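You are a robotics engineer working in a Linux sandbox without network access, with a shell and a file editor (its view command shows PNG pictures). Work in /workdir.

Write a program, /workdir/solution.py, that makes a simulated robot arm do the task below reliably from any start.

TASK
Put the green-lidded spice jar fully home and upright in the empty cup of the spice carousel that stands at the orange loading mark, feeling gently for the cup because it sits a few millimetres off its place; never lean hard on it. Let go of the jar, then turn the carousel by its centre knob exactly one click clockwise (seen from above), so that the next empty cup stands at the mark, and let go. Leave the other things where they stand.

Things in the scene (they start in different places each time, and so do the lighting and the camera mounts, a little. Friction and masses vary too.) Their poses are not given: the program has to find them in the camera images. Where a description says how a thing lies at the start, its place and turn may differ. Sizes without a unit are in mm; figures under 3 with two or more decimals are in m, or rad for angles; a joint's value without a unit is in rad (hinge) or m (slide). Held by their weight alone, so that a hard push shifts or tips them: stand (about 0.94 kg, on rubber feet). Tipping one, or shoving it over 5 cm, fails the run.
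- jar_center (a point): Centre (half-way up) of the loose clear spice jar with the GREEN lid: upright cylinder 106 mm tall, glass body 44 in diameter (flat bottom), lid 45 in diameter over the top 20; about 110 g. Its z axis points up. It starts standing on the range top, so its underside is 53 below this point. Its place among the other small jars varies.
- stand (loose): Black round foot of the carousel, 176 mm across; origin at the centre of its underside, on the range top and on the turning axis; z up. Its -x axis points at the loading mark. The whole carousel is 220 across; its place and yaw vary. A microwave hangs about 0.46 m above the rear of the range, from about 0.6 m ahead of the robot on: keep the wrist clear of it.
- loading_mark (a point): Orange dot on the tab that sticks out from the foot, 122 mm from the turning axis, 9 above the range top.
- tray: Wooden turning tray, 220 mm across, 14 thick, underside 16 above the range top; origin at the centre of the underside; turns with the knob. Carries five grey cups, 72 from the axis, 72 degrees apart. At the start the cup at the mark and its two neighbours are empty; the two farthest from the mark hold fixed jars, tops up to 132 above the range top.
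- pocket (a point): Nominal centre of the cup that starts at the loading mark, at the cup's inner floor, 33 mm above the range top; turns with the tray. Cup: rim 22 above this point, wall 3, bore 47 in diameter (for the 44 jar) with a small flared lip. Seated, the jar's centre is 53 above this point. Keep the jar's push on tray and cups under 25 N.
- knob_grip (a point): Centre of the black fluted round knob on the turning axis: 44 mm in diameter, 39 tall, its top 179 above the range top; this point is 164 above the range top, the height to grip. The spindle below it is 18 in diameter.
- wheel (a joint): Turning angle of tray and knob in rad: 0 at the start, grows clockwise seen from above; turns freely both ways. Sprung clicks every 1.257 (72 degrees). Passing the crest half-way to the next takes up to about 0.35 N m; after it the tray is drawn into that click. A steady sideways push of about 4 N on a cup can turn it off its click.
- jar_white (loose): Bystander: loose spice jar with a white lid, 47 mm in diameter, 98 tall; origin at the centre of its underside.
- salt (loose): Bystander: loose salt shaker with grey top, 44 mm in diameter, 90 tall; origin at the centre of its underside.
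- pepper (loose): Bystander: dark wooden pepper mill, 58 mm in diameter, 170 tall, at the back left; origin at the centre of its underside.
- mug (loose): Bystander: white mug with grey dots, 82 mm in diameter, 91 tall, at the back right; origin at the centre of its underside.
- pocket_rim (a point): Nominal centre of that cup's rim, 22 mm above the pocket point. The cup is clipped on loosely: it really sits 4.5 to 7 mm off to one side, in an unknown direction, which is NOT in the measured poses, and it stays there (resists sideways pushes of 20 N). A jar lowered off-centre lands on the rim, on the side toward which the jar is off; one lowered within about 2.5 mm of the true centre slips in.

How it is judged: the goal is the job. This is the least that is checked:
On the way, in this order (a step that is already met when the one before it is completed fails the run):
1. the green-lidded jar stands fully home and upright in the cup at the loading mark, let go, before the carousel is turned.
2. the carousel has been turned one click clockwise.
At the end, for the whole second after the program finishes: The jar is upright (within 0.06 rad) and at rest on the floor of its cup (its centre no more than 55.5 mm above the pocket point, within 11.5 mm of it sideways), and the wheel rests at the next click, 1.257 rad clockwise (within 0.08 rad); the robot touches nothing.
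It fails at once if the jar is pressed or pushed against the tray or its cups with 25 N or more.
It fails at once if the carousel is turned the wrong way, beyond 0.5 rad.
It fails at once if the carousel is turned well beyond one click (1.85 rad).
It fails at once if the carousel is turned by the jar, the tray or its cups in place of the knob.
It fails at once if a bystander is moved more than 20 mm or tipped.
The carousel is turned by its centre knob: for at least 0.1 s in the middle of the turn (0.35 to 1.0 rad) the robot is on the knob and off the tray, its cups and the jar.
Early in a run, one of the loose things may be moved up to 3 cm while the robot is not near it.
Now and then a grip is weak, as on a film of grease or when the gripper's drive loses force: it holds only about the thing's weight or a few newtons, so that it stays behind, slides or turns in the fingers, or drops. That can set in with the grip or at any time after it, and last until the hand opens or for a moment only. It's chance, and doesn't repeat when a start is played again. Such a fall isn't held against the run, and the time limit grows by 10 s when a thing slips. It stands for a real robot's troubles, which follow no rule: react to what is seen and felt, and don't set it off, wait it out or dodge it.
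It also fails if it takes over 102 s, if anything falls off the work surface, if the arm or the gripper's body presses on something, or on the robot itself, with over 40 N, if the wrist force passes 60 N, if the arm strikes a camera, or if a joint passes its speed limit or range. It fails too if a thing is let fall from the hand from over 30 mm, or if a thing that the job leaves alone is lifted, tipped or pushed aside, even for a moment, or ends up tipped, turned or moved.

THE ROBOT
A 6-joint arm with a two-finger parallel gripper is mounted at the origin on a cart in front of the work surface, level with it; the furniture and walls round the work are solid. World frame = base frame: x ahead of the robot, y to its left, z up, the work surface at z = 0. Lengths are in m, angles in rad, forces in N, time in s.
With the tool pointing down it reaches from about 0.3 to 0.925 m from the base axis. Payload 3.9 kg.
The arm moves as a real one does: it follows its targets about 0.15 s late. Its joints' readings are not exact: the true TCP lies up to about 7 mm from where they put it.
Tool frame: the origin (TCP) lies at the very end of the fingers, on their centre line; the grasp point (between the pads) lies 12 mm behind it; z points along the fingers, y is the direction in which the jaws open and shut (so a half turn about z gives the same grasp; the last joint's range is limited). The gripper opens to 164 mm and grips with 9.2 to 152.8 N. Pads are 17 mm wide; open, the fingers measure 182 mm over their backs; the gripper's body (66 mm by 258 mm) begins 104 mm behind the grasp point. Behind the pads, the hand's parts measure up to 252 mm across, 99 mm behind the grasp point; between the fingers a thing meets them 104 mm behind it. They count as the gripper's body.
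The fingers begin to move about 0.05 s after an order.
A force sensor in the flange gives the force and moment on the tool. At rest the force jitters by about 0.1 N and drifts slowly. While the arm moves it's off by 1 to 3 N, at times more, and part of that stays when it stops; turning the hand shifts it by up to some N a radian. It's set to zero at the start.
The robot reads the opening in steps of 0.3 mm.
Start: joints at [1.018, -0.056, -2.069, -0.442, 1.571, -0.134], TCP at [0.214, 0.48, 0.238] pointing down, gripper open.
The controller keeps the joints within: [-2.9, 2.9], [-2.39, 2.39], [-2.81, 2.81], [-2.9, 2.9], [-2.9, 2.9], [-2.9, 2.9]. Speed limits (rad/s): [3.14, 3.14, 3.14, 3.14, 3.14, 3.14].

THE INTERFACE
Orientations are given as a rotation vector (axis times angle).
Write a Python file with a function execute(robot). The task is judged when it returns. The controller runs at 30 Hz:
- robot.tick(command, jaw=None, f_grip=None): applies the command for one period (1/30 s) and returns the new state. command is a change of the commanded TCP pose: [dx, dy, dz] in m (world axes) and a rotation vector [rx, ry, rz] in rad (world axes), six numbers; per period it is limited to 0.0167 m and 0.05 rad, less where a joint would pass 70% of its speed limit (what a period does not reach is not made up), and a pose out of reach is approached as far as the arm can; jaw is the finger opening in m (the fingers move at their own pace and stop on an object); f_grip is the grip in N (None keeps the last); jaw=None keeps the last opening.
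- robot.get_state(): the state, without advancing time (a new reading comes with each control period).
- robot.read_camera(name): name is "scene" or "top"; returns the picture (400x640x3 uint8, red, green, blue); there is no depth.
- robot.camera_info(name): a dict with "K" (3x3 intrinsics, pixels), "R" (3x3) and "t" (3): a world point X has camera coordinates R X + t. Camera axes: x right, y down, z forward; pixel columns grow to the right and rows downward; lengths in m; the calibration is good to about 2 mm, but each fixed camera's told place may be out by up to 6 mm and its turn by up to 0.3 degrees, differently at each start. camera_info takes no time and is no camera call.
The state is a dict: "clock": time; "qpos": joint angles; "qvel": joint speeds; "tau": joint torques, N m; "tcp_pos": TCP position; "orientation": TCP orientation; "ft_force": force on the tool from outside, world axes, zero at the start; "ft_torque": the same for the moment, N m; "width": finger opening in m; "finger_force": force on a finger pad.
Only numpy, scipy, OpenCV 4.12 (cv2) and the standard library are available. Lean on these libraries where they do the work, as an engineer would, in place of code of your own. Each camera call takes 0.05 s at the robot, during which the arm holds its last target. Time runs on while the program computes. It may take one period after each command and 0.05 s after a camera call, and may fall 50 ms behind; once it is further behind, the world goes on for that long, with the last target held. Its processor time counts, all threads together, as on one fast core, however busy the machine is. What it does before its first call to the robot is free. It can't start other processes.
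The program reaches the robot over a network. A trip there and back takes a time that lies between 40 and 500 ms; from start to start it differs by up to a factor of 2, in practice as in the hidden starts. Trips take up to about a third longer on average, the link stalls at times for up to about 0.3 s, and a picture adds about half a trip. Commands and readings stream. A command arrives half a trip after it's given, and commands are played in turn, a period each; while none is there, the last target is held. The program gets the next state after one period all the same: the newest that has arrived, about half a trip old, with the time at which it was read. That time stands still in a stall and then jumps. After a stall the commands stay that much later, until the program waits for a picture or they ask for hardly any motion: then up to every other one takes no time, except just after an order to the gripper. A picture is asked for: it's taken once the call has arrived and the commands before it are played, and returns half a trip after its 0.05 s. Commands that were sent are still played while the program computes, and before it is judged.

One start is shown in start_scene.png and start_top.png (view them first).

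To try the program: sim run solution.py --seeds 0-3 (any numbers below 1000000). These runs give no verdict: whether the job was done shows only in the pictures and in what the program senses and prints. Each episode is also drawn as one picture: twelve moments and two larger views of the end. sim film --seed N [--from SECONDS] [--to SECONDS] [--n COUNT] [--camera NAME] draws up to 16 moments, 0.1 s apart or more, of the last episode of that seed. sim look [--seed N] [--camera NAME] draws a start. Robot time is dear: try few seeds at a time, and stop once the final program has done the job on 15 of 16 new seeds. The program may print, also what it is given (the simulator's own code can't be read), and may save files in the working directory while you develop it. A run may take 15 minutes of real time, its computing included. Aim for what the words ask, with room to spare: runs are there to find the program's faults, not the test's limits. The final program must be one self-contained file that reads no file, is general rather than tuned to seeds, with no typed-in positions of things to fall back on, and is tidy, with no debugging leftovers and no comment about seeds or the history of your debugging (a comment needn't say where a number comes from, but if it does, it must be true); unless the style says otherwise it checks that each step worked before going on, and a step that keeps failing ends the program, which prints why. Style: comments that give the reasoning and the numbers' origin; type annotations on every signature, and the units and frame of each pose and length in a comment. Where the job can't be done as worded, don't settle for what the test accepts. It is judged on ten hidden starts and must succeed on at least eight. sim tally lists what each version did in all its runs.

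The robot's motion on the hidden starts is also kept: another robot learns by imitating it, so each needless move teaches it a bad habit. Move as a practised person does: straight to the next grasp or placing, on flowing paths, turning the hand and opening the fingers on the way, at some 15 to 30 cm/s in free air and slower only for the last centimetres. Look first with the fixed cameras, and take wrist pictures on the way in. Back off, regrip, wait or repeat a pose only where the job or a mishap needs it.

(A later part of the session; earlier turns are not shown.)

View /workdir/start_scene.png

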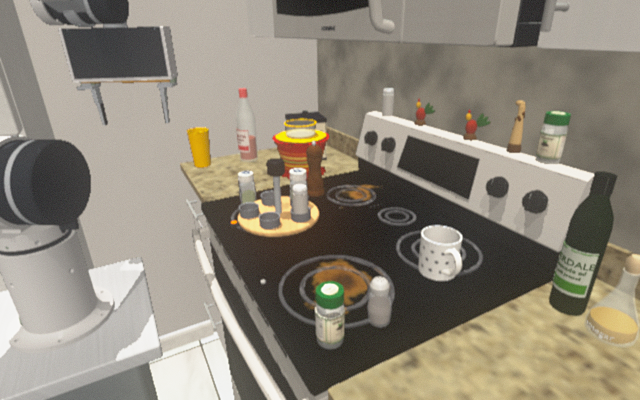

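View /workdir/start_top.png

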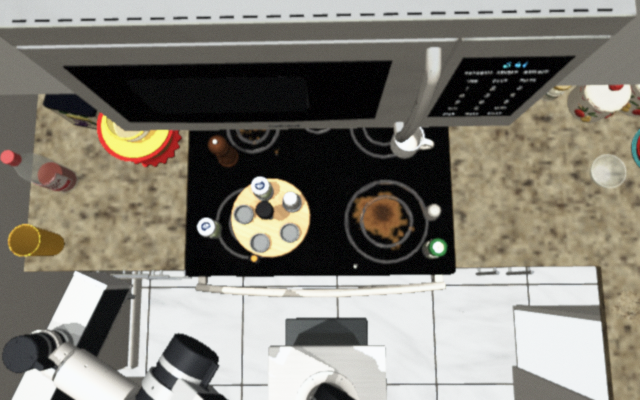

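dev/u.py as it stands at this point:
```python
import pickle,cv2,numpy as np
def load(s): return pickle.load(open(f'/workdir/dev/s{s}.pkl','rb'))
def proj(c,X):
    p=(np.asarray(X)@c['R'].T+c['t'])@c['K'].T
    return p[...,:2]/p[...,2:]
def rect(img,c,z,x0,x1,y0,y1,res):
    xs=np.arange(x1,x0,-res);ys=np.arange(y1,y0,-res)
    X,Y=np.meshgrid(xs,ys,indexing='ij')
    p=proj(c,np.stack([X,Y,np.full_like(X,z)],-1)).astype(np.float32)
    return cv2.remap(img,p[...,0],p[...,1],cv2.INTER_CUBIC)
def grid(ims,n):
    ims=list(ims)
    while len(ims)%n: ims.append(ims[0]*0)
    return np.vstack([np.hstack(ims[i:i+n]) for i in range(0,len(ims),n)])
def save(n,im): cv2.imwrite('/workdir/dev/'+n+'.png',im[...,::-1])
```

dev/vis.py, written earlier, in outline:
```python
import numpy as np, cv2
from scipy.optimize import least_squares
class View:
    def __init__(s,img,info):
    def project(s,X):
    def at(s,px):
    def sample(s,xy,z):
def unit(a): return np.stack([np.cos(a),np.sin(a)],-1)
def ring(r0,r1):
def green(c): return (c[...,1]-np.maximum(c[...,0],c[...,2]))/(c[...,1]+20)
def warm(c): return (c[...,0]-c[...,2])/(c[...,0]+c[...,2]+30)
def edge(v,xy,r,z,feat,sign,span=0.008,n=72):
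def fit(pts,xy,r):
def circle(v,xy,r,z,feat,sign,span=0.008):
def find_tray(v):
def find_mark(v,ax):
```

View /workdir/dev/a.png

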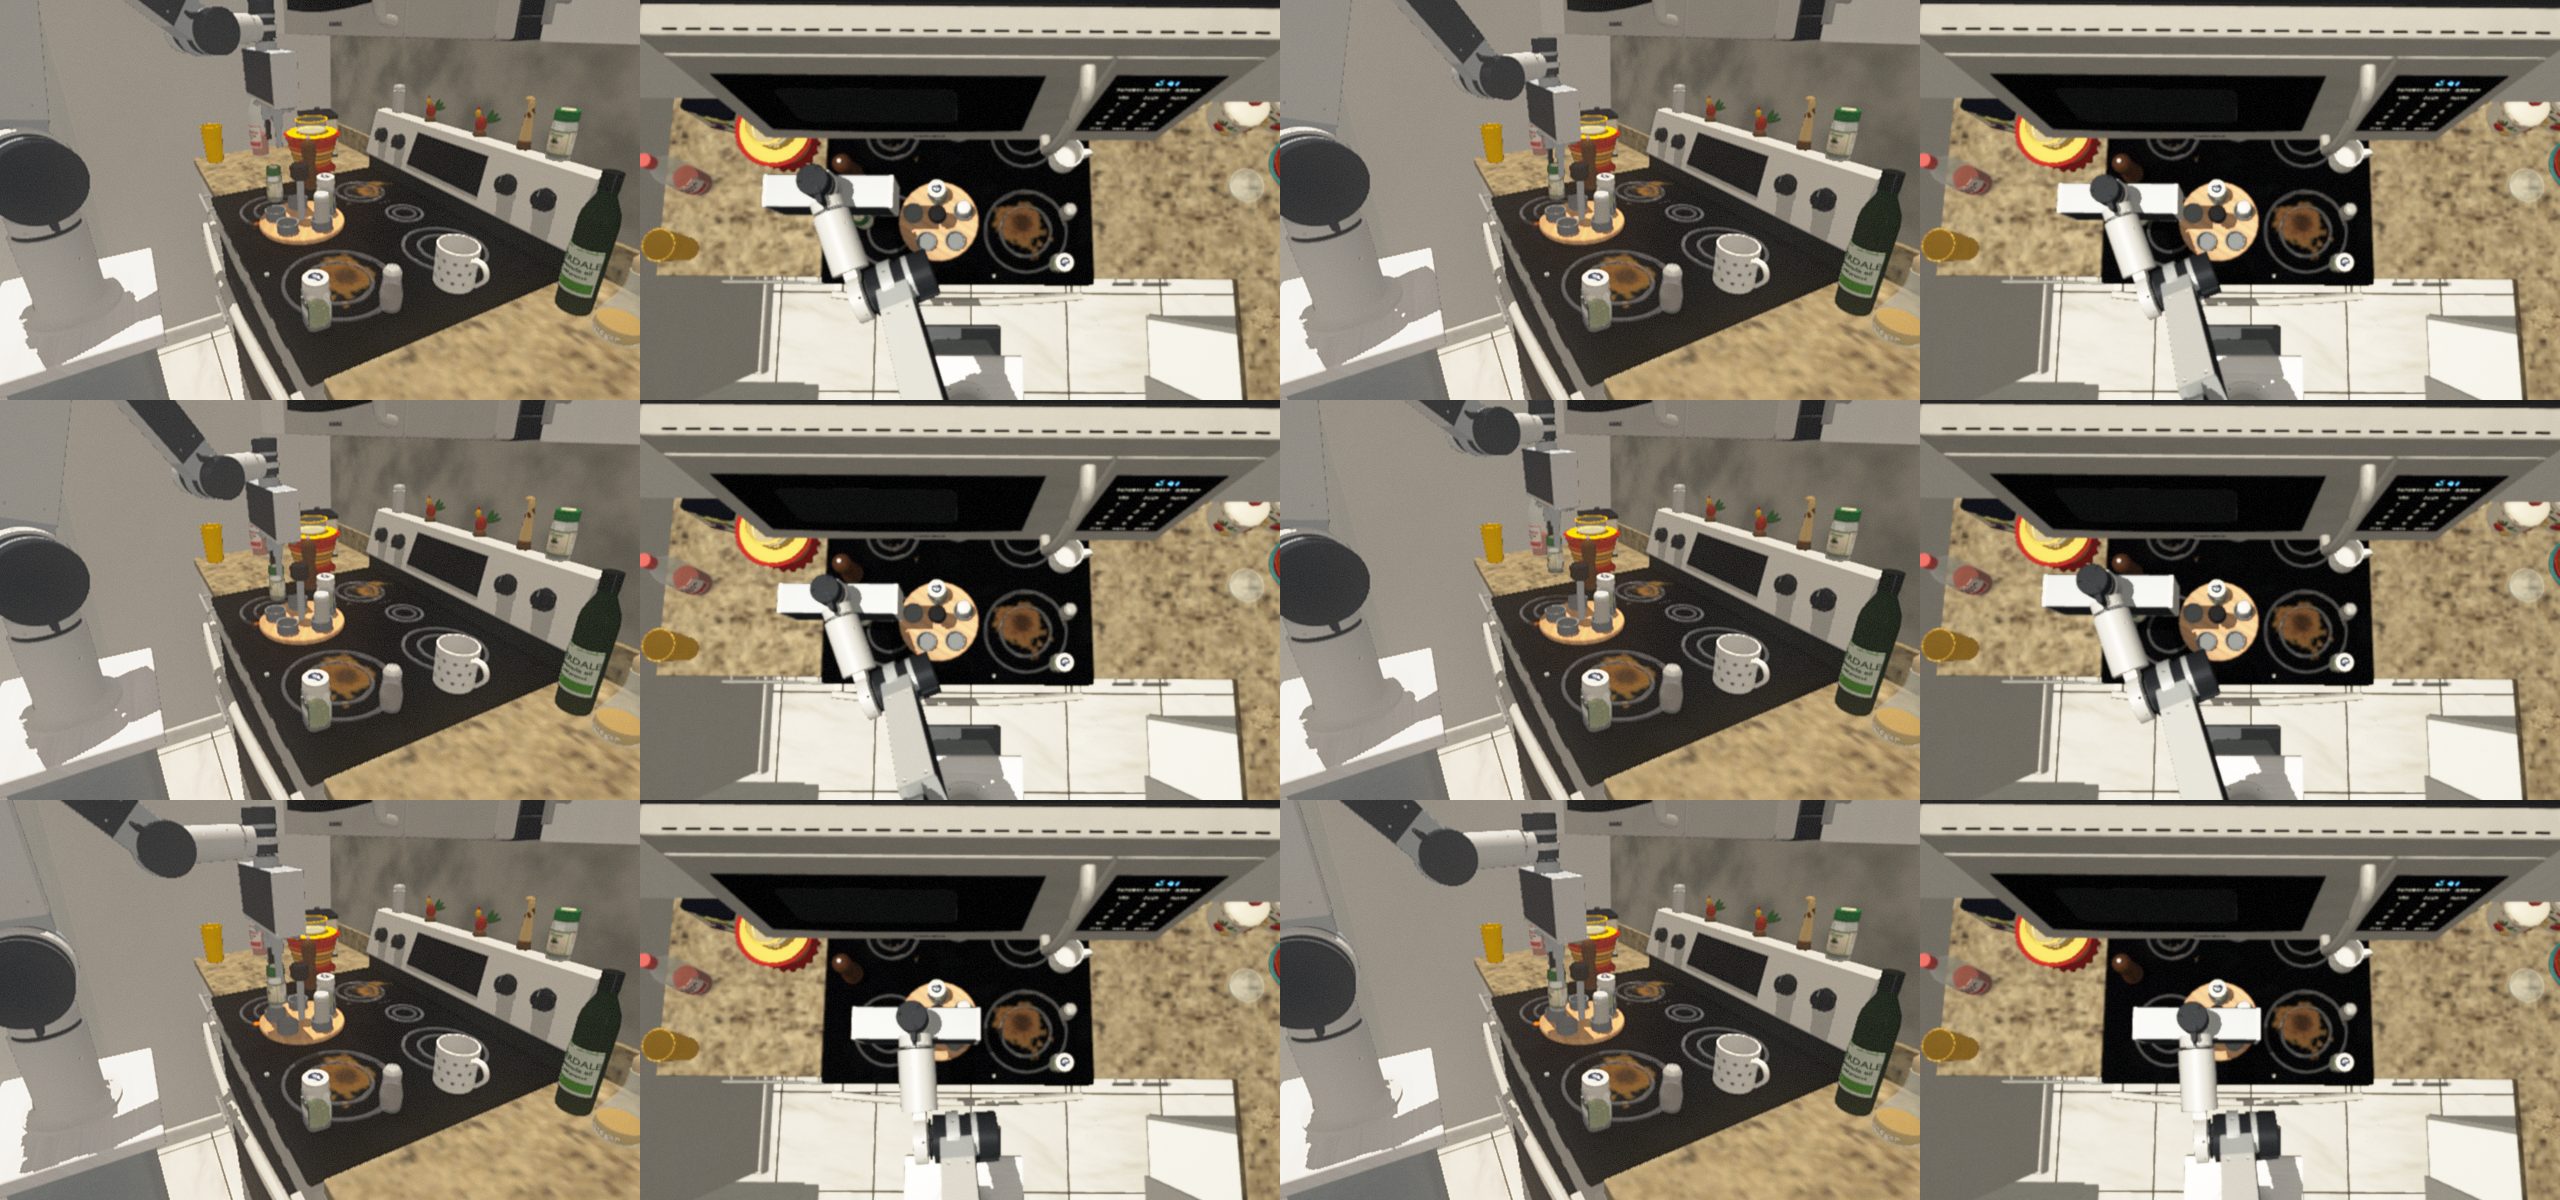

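```bash
cd /workdir/dev; python3 - <<'E'
from u import *
log,pics,ax,cup,j=pickle.load(open('ex0.pkl','rb'))
P={p[0]:p for p in pics}
def z(im,x0,y0,w,h,f): 
    o=cv2.resize(im[y0:y0+h,x0:x0+w],None,fx=f,fy=f,interpolation=cv2.INTER_CUBIC).copy()
    for x in range(-x0%20,w,20): cv2.putText(o,str(x+x0),(int((x+.5)*f),12),0,0.4,(255,0,0)); cv2.line(o,(int((x+.5)*f),0),(int((x+.5)*f),20),(255,0,0))
    for y in range(-y0%20,h,20): cv2.putText(o,str(y+y0),(2,int((y+.5)*f)),0,0.4,(255,0,0)); cv2.line(o,(0,int((y+.5)*f)),(20,int((y+.5)*f)),(255,0,0))
    return o
save('a',np.hstack([z(P[k][1]['scene'][0],220,0,120,250,5) for k in ('around','closed','overcup')]))
save('b',np.vstack([z(P['overcup'][1]['top'][0],190,100,280,160,5),z(P['start'][1]['scene'][0],220,0,280,80,5)]))
for k in P: print(k,P[k][2]['tcp_pos'],P[k][2]['qpos'])
from scipy.optimize import least_squares
Q=np.array([l[3]['qpos'] for l in log]);T=np.array([l[3]['tcp_pos'] for l in log])
r=np.cos(Q[:,0])*T[:,0]+np.sin(Q[:,0])*T[:,1]; print('lat',np.mean(-np.sin(Q[:,0])*T[:,0]+np.cos(Q[:,0])*T[:,1]))
print(np.ptp(Q[:,1]-Q[:,2]+Q[:,3]),np.ptp(Q[:,1]-Q[:,2]-Q[:,3]),Q[0,1]-Q[0,2]+Q[0,3])
E
```

View /workdir/dev/a.png

View /workdir/dev/b.png

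```text
start [0.21345309 0.47952489 0.23840303] [ 1.01779009 -0.05629138 -2.06889492 -0.4413759   1.57080159 -0.13421343]
above [0.51983284 0.27904689 0.17014763] [ 0.3734419   0.18749916 -2.02818827 -0.64534101  1.57059195  0.37338759]
around [0.51994965 0.27903328 0.08226947] [ 0.37337623  0.35559624 -2.13393191 -0.91943228  1.57053688  0.37337856]
closed [0.51995371 0.27892978 0.08217819] [ 0.37330527  0.35573541 -2.13401361 -0.91954928  1.57035252  0.37337967]
lifted [0.51990398 0.27890706 0.17011536] [ 0.37330168  0.18757558 -2.02816668 -0.64534788  1.57034952  0.37337132]
overcup [0.45886292 0.1048379  0.14715578] [ 0.07491362 -0.03827478 -2.36477077 -0.75623166  1.57070106  0.07490062]
end [0.46147687 0.1050443  0.13624669] [ 0.07488872 -0.00722538 -2.38461993 -0.81446725  1.57077261  0.07490806]
lat 0.0701954195454632
0.012710353862956714 0.9554563544822985 1.5712297623760632
```

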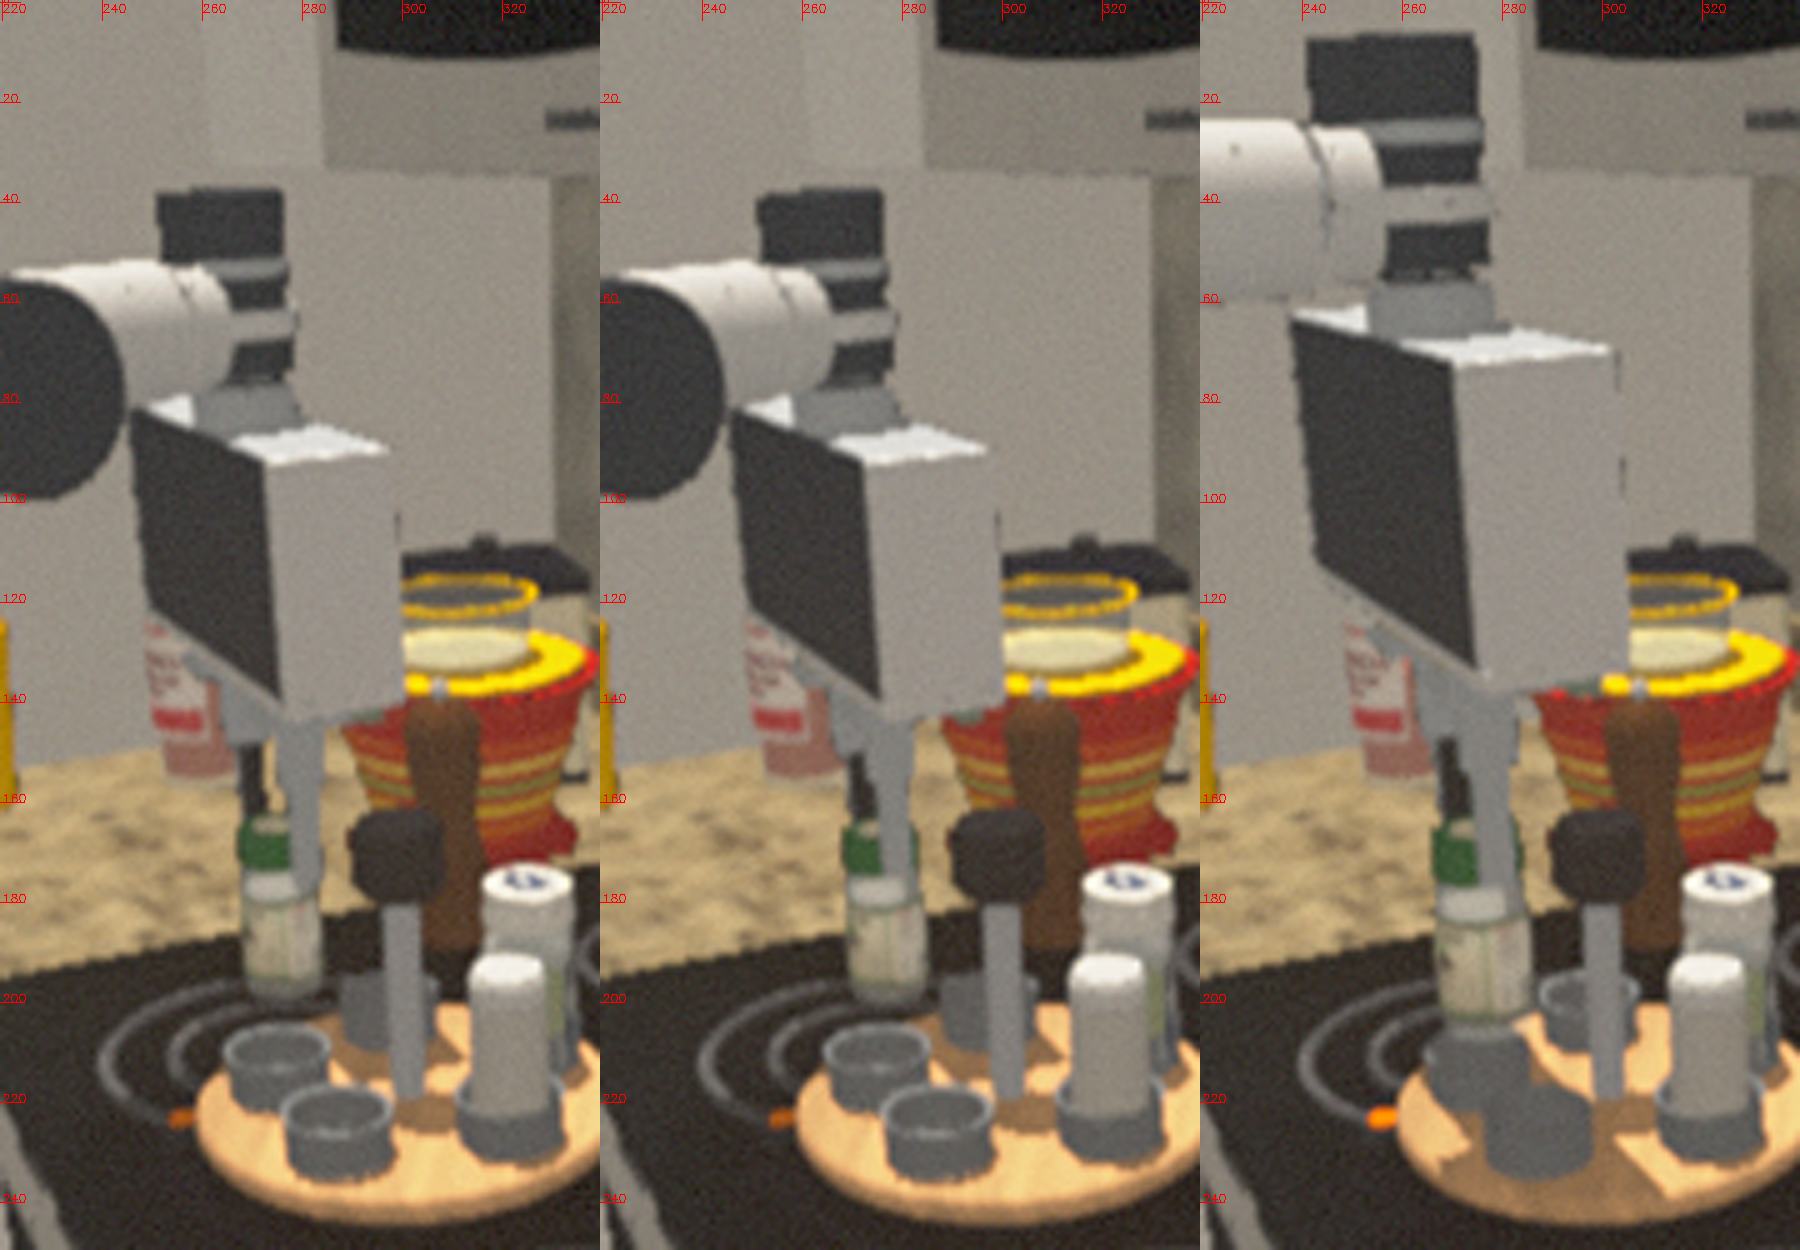

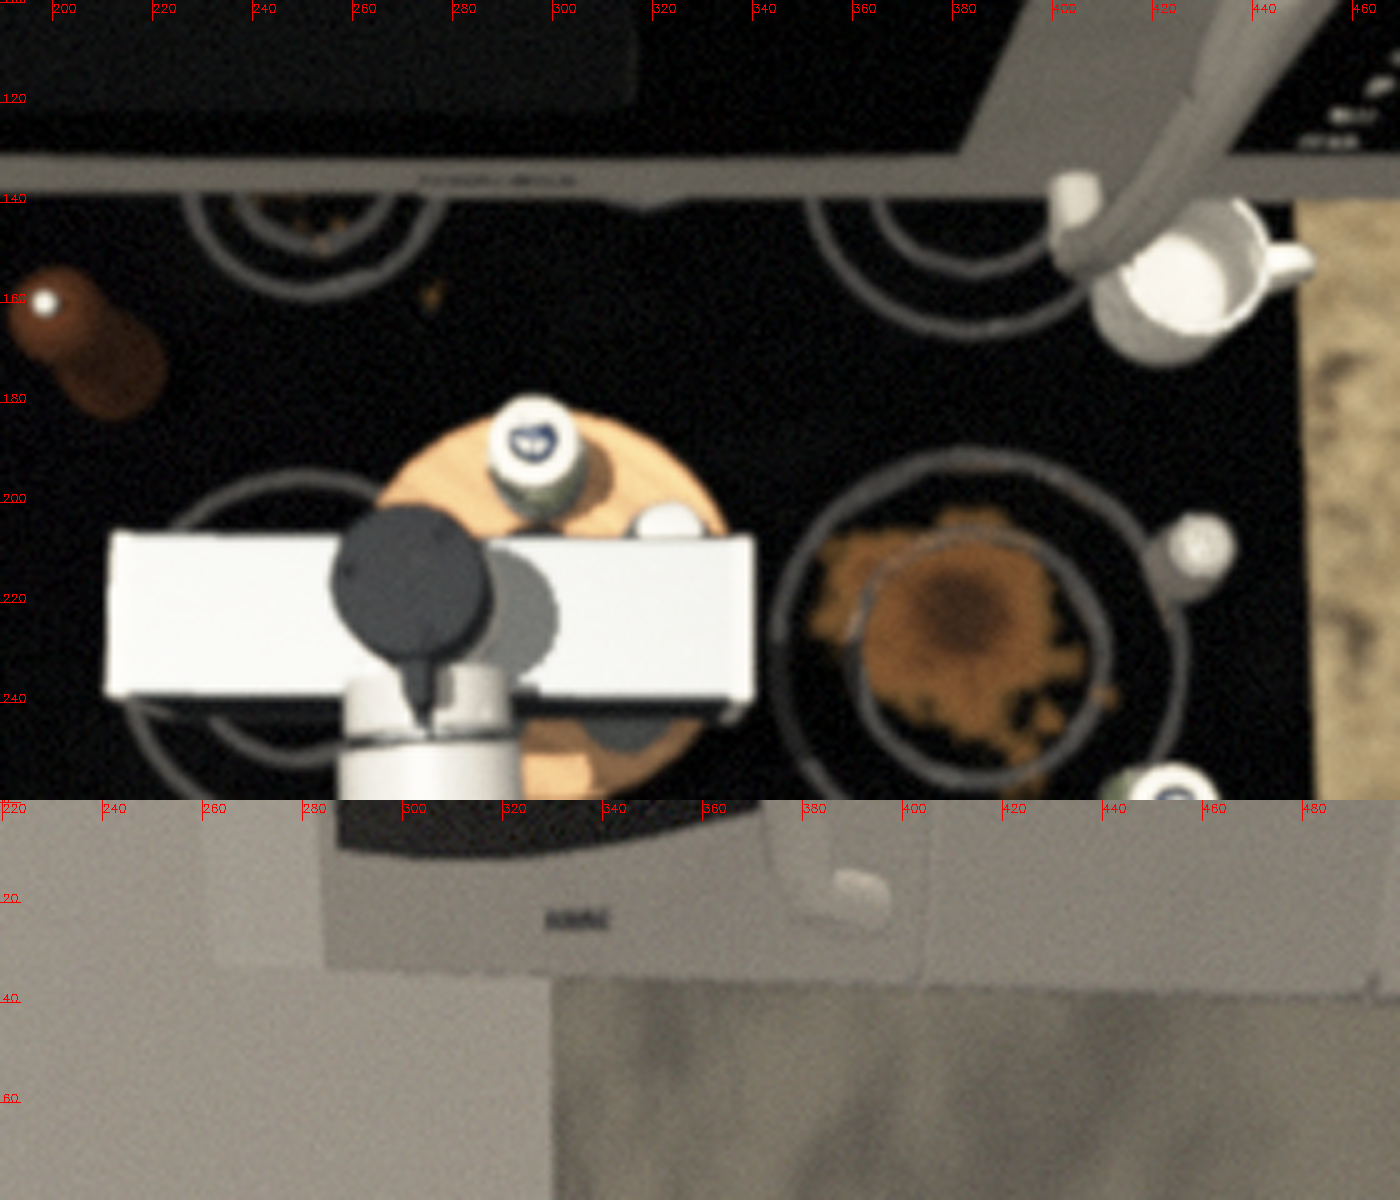

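```bash
cd /workdir/dev; cat >> vis.py <<'E'
def hand_fit(v,p,R,h=0.243):
    L,W=0.129,0.033
    pts=[];nrm=[]
    for sg in(-1,1):
        for y in np.r_[np.linspace(0.06,0.12,13),-np.linspace(0.06,0.12,13)]: pts.append([sg*W,y,-h]);nrm.append([sg,0,0])
        for x in np.linspace(-0.024,0.024,13): pts.append([x,sg*L,-h]);nrm.append([0,sg,0])
    pts=np.array(pts);nrm=np.array(nrm,float)
    X=p+R.apply(pts);N=R.apply(nrm)
    s=np.arange(-0.02,0.0201,0.0005)
    f=v.at(v.project(X[:,None]+N[:,None]*s[None,:,None])).min(-1)
    g=-cv2.GaussianBlur(np.gradient(f,axis=1),(0,1),2.0)
    d=s[g.argmax(1)]
    A=np.c_[N[:,:2],nrm[:,0]*pts[:,1]*10,abs(nrm[:,0]),abs(nrm[:,1])]
    o=least_squares(lambda q:A@q-d,np.linalg.lstsq(A,d,rcond=None)[0],loss='cauchy',f_scale=0.0007,x_scale=0.001)
    return o.x*1e3,np.mean(abs(o.fun)<0.001)
E
python3 - <<'E'
from u import *
from vis import *
from scipy.spatial.transform import Rotation as Rot
np.set_printoptions(precision=4,suppress=True,linewidth=200)
log,pics,ax,cup,j=pickle.load(open('ex0.pkl','rb'))
P={p[0]:p for p in pics}
S,T=(P['overcup'][1][n][1] for n in('scene','top'))
def tri(a,b):
    o=least_squares(lambda X:np.r_[proj(S,X)-a,proj(T,X)-b],[0.5,0,0.3]);return o.x,o.fun
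def onplane(c,px,k,val):
    e=-c['R'].T@c['t'];d=c['R'].T@np.linalg.inv(c['K'])@[*px,1];return e+d*(val-e[k])/d[k]
print('tcp',P['overcup'][2]['tcp_pos'])
print('corner',tri([270,72.5],[340,239.5]),tri([302,69.5],[340,207]),tri([238,63],[210.5,239]))
print('cap',tri([259,6.5],[271.5,216.5]))
print('cap edge',onplane(T,[271.5,200.5],2,0.49),onplane(T,[287.5,216.5],2,0.49),onplane(T,[271.5,216.5],2,0.49))
print('handle base',tri([392,19],[405,138]),'handle tip',tri([379,21],[406,154]))
for px in ([285,33],[330,35],[403,37],[480,38.5]):
    o=least_squares(lambda X:np.r_[proj(S,X)-px,proj(T,X)[1]-138.7],[0.6,0,0.45]);print(o.x)
for h in (0.235,0.245):
  for k in P:
    if k=='start':continue
    st=P[k][2];print(k,hand_fit(View(*P[k][1]['top']),st['tcp_pos'],Rot.from_rotvec(st['orientation']),h))
E
```

```text
tcp [0.4589 0.1048 0.1472]
corner (array([ 0.4295, -0.022 ,  0.4099]), array([ 0.8613, -0.148 , -0.2884,  0.8675])) (array([ 0.4954, -0.0225,  0.4107]), array([ 0.6156, -0.1222, -0.2437,  0.5933])) (array([0.4327, 0.2351, 0.4095]), array([-0.6913,  0.1004,  0.1417, -0.5501]))
cap (array([0.4598, 0.1052, 0.5284]), array([ 0.8574, -0.1476, -0.2338,  0.7015]))
cap edge [0.4962 0.1084 0.49  ] [0.4663 0.0784 0.49  ] [0.4662 0.1079 0.49  ]
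handle base (array([ 0.6163, -0.1421,  0.4953]), array([-0.4156,  0.1179,  0.271 , -0.3957])) handle tip (array([ 0.5869, -0.1443,  0.4925]), array([-0.9267,  0.2517,  0.5828, -0.9058]))
[0.6197 0.3819 0.4705]
[0.6215 0.102  0.4675]
[ 0.6227 -0.1687  0.4666]
[ 0.6232 -0.3375  0.4668]
above (array([10.8385,  7.7075, -0.1275, -0.1918,  3.5145]), np.float64(0.9102564102564102))
around (array([10.7688,  7.477 , -0.0982, -0.2106,  3.477 ]), np.float64(0.9358974358974359))
closed (array([10.7428,  7.4294, -0.156 , -0.2032,  3.3991]), np.float64(0.9358974358974359))
lifted (array([10.8918,  7.684 , -0.1477, -0.247 ,  3.625 ]), np.float64(0.9102564102564102))
overcup (array([ 9.1165,  3.202 , -0.5587, -0.1744,  3.8345]), np.float64(0.9358974358974359))
end (array([ 9.0236,  2.774 , -0.4438, -0.2316,  4.2741]), np.float64(0.9230769230769231))
above (array([ 8.9912,  5.2798, -0.1485, -0.5416,  2.2793]), np.float64(0.9358974358974359))
around (array([ 9.0473,  5.191 , -0.1129, -0.5108,  2.2221]), np.float64(0.9487179487179487))
closed (array([ 8.9785,  5.2206, -0.134 , -0.5267,  2.2791]), np.float64(0.9358974358974359))
lifted (array([ 8.9846,  5.2452, -0.2069, -0.5812,  2.3128]), np.float64(0.9358974358974359))
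overcup (array([ 7.9186,  2.5407, -0.5586, -0.4582,  2.5677]), np.float64(0.9358974358974359))
end (array([ 7.9182,  2.0354, -0.3655, -0.4313,  3.0085]), np.float64(0.9102564102564102))
```

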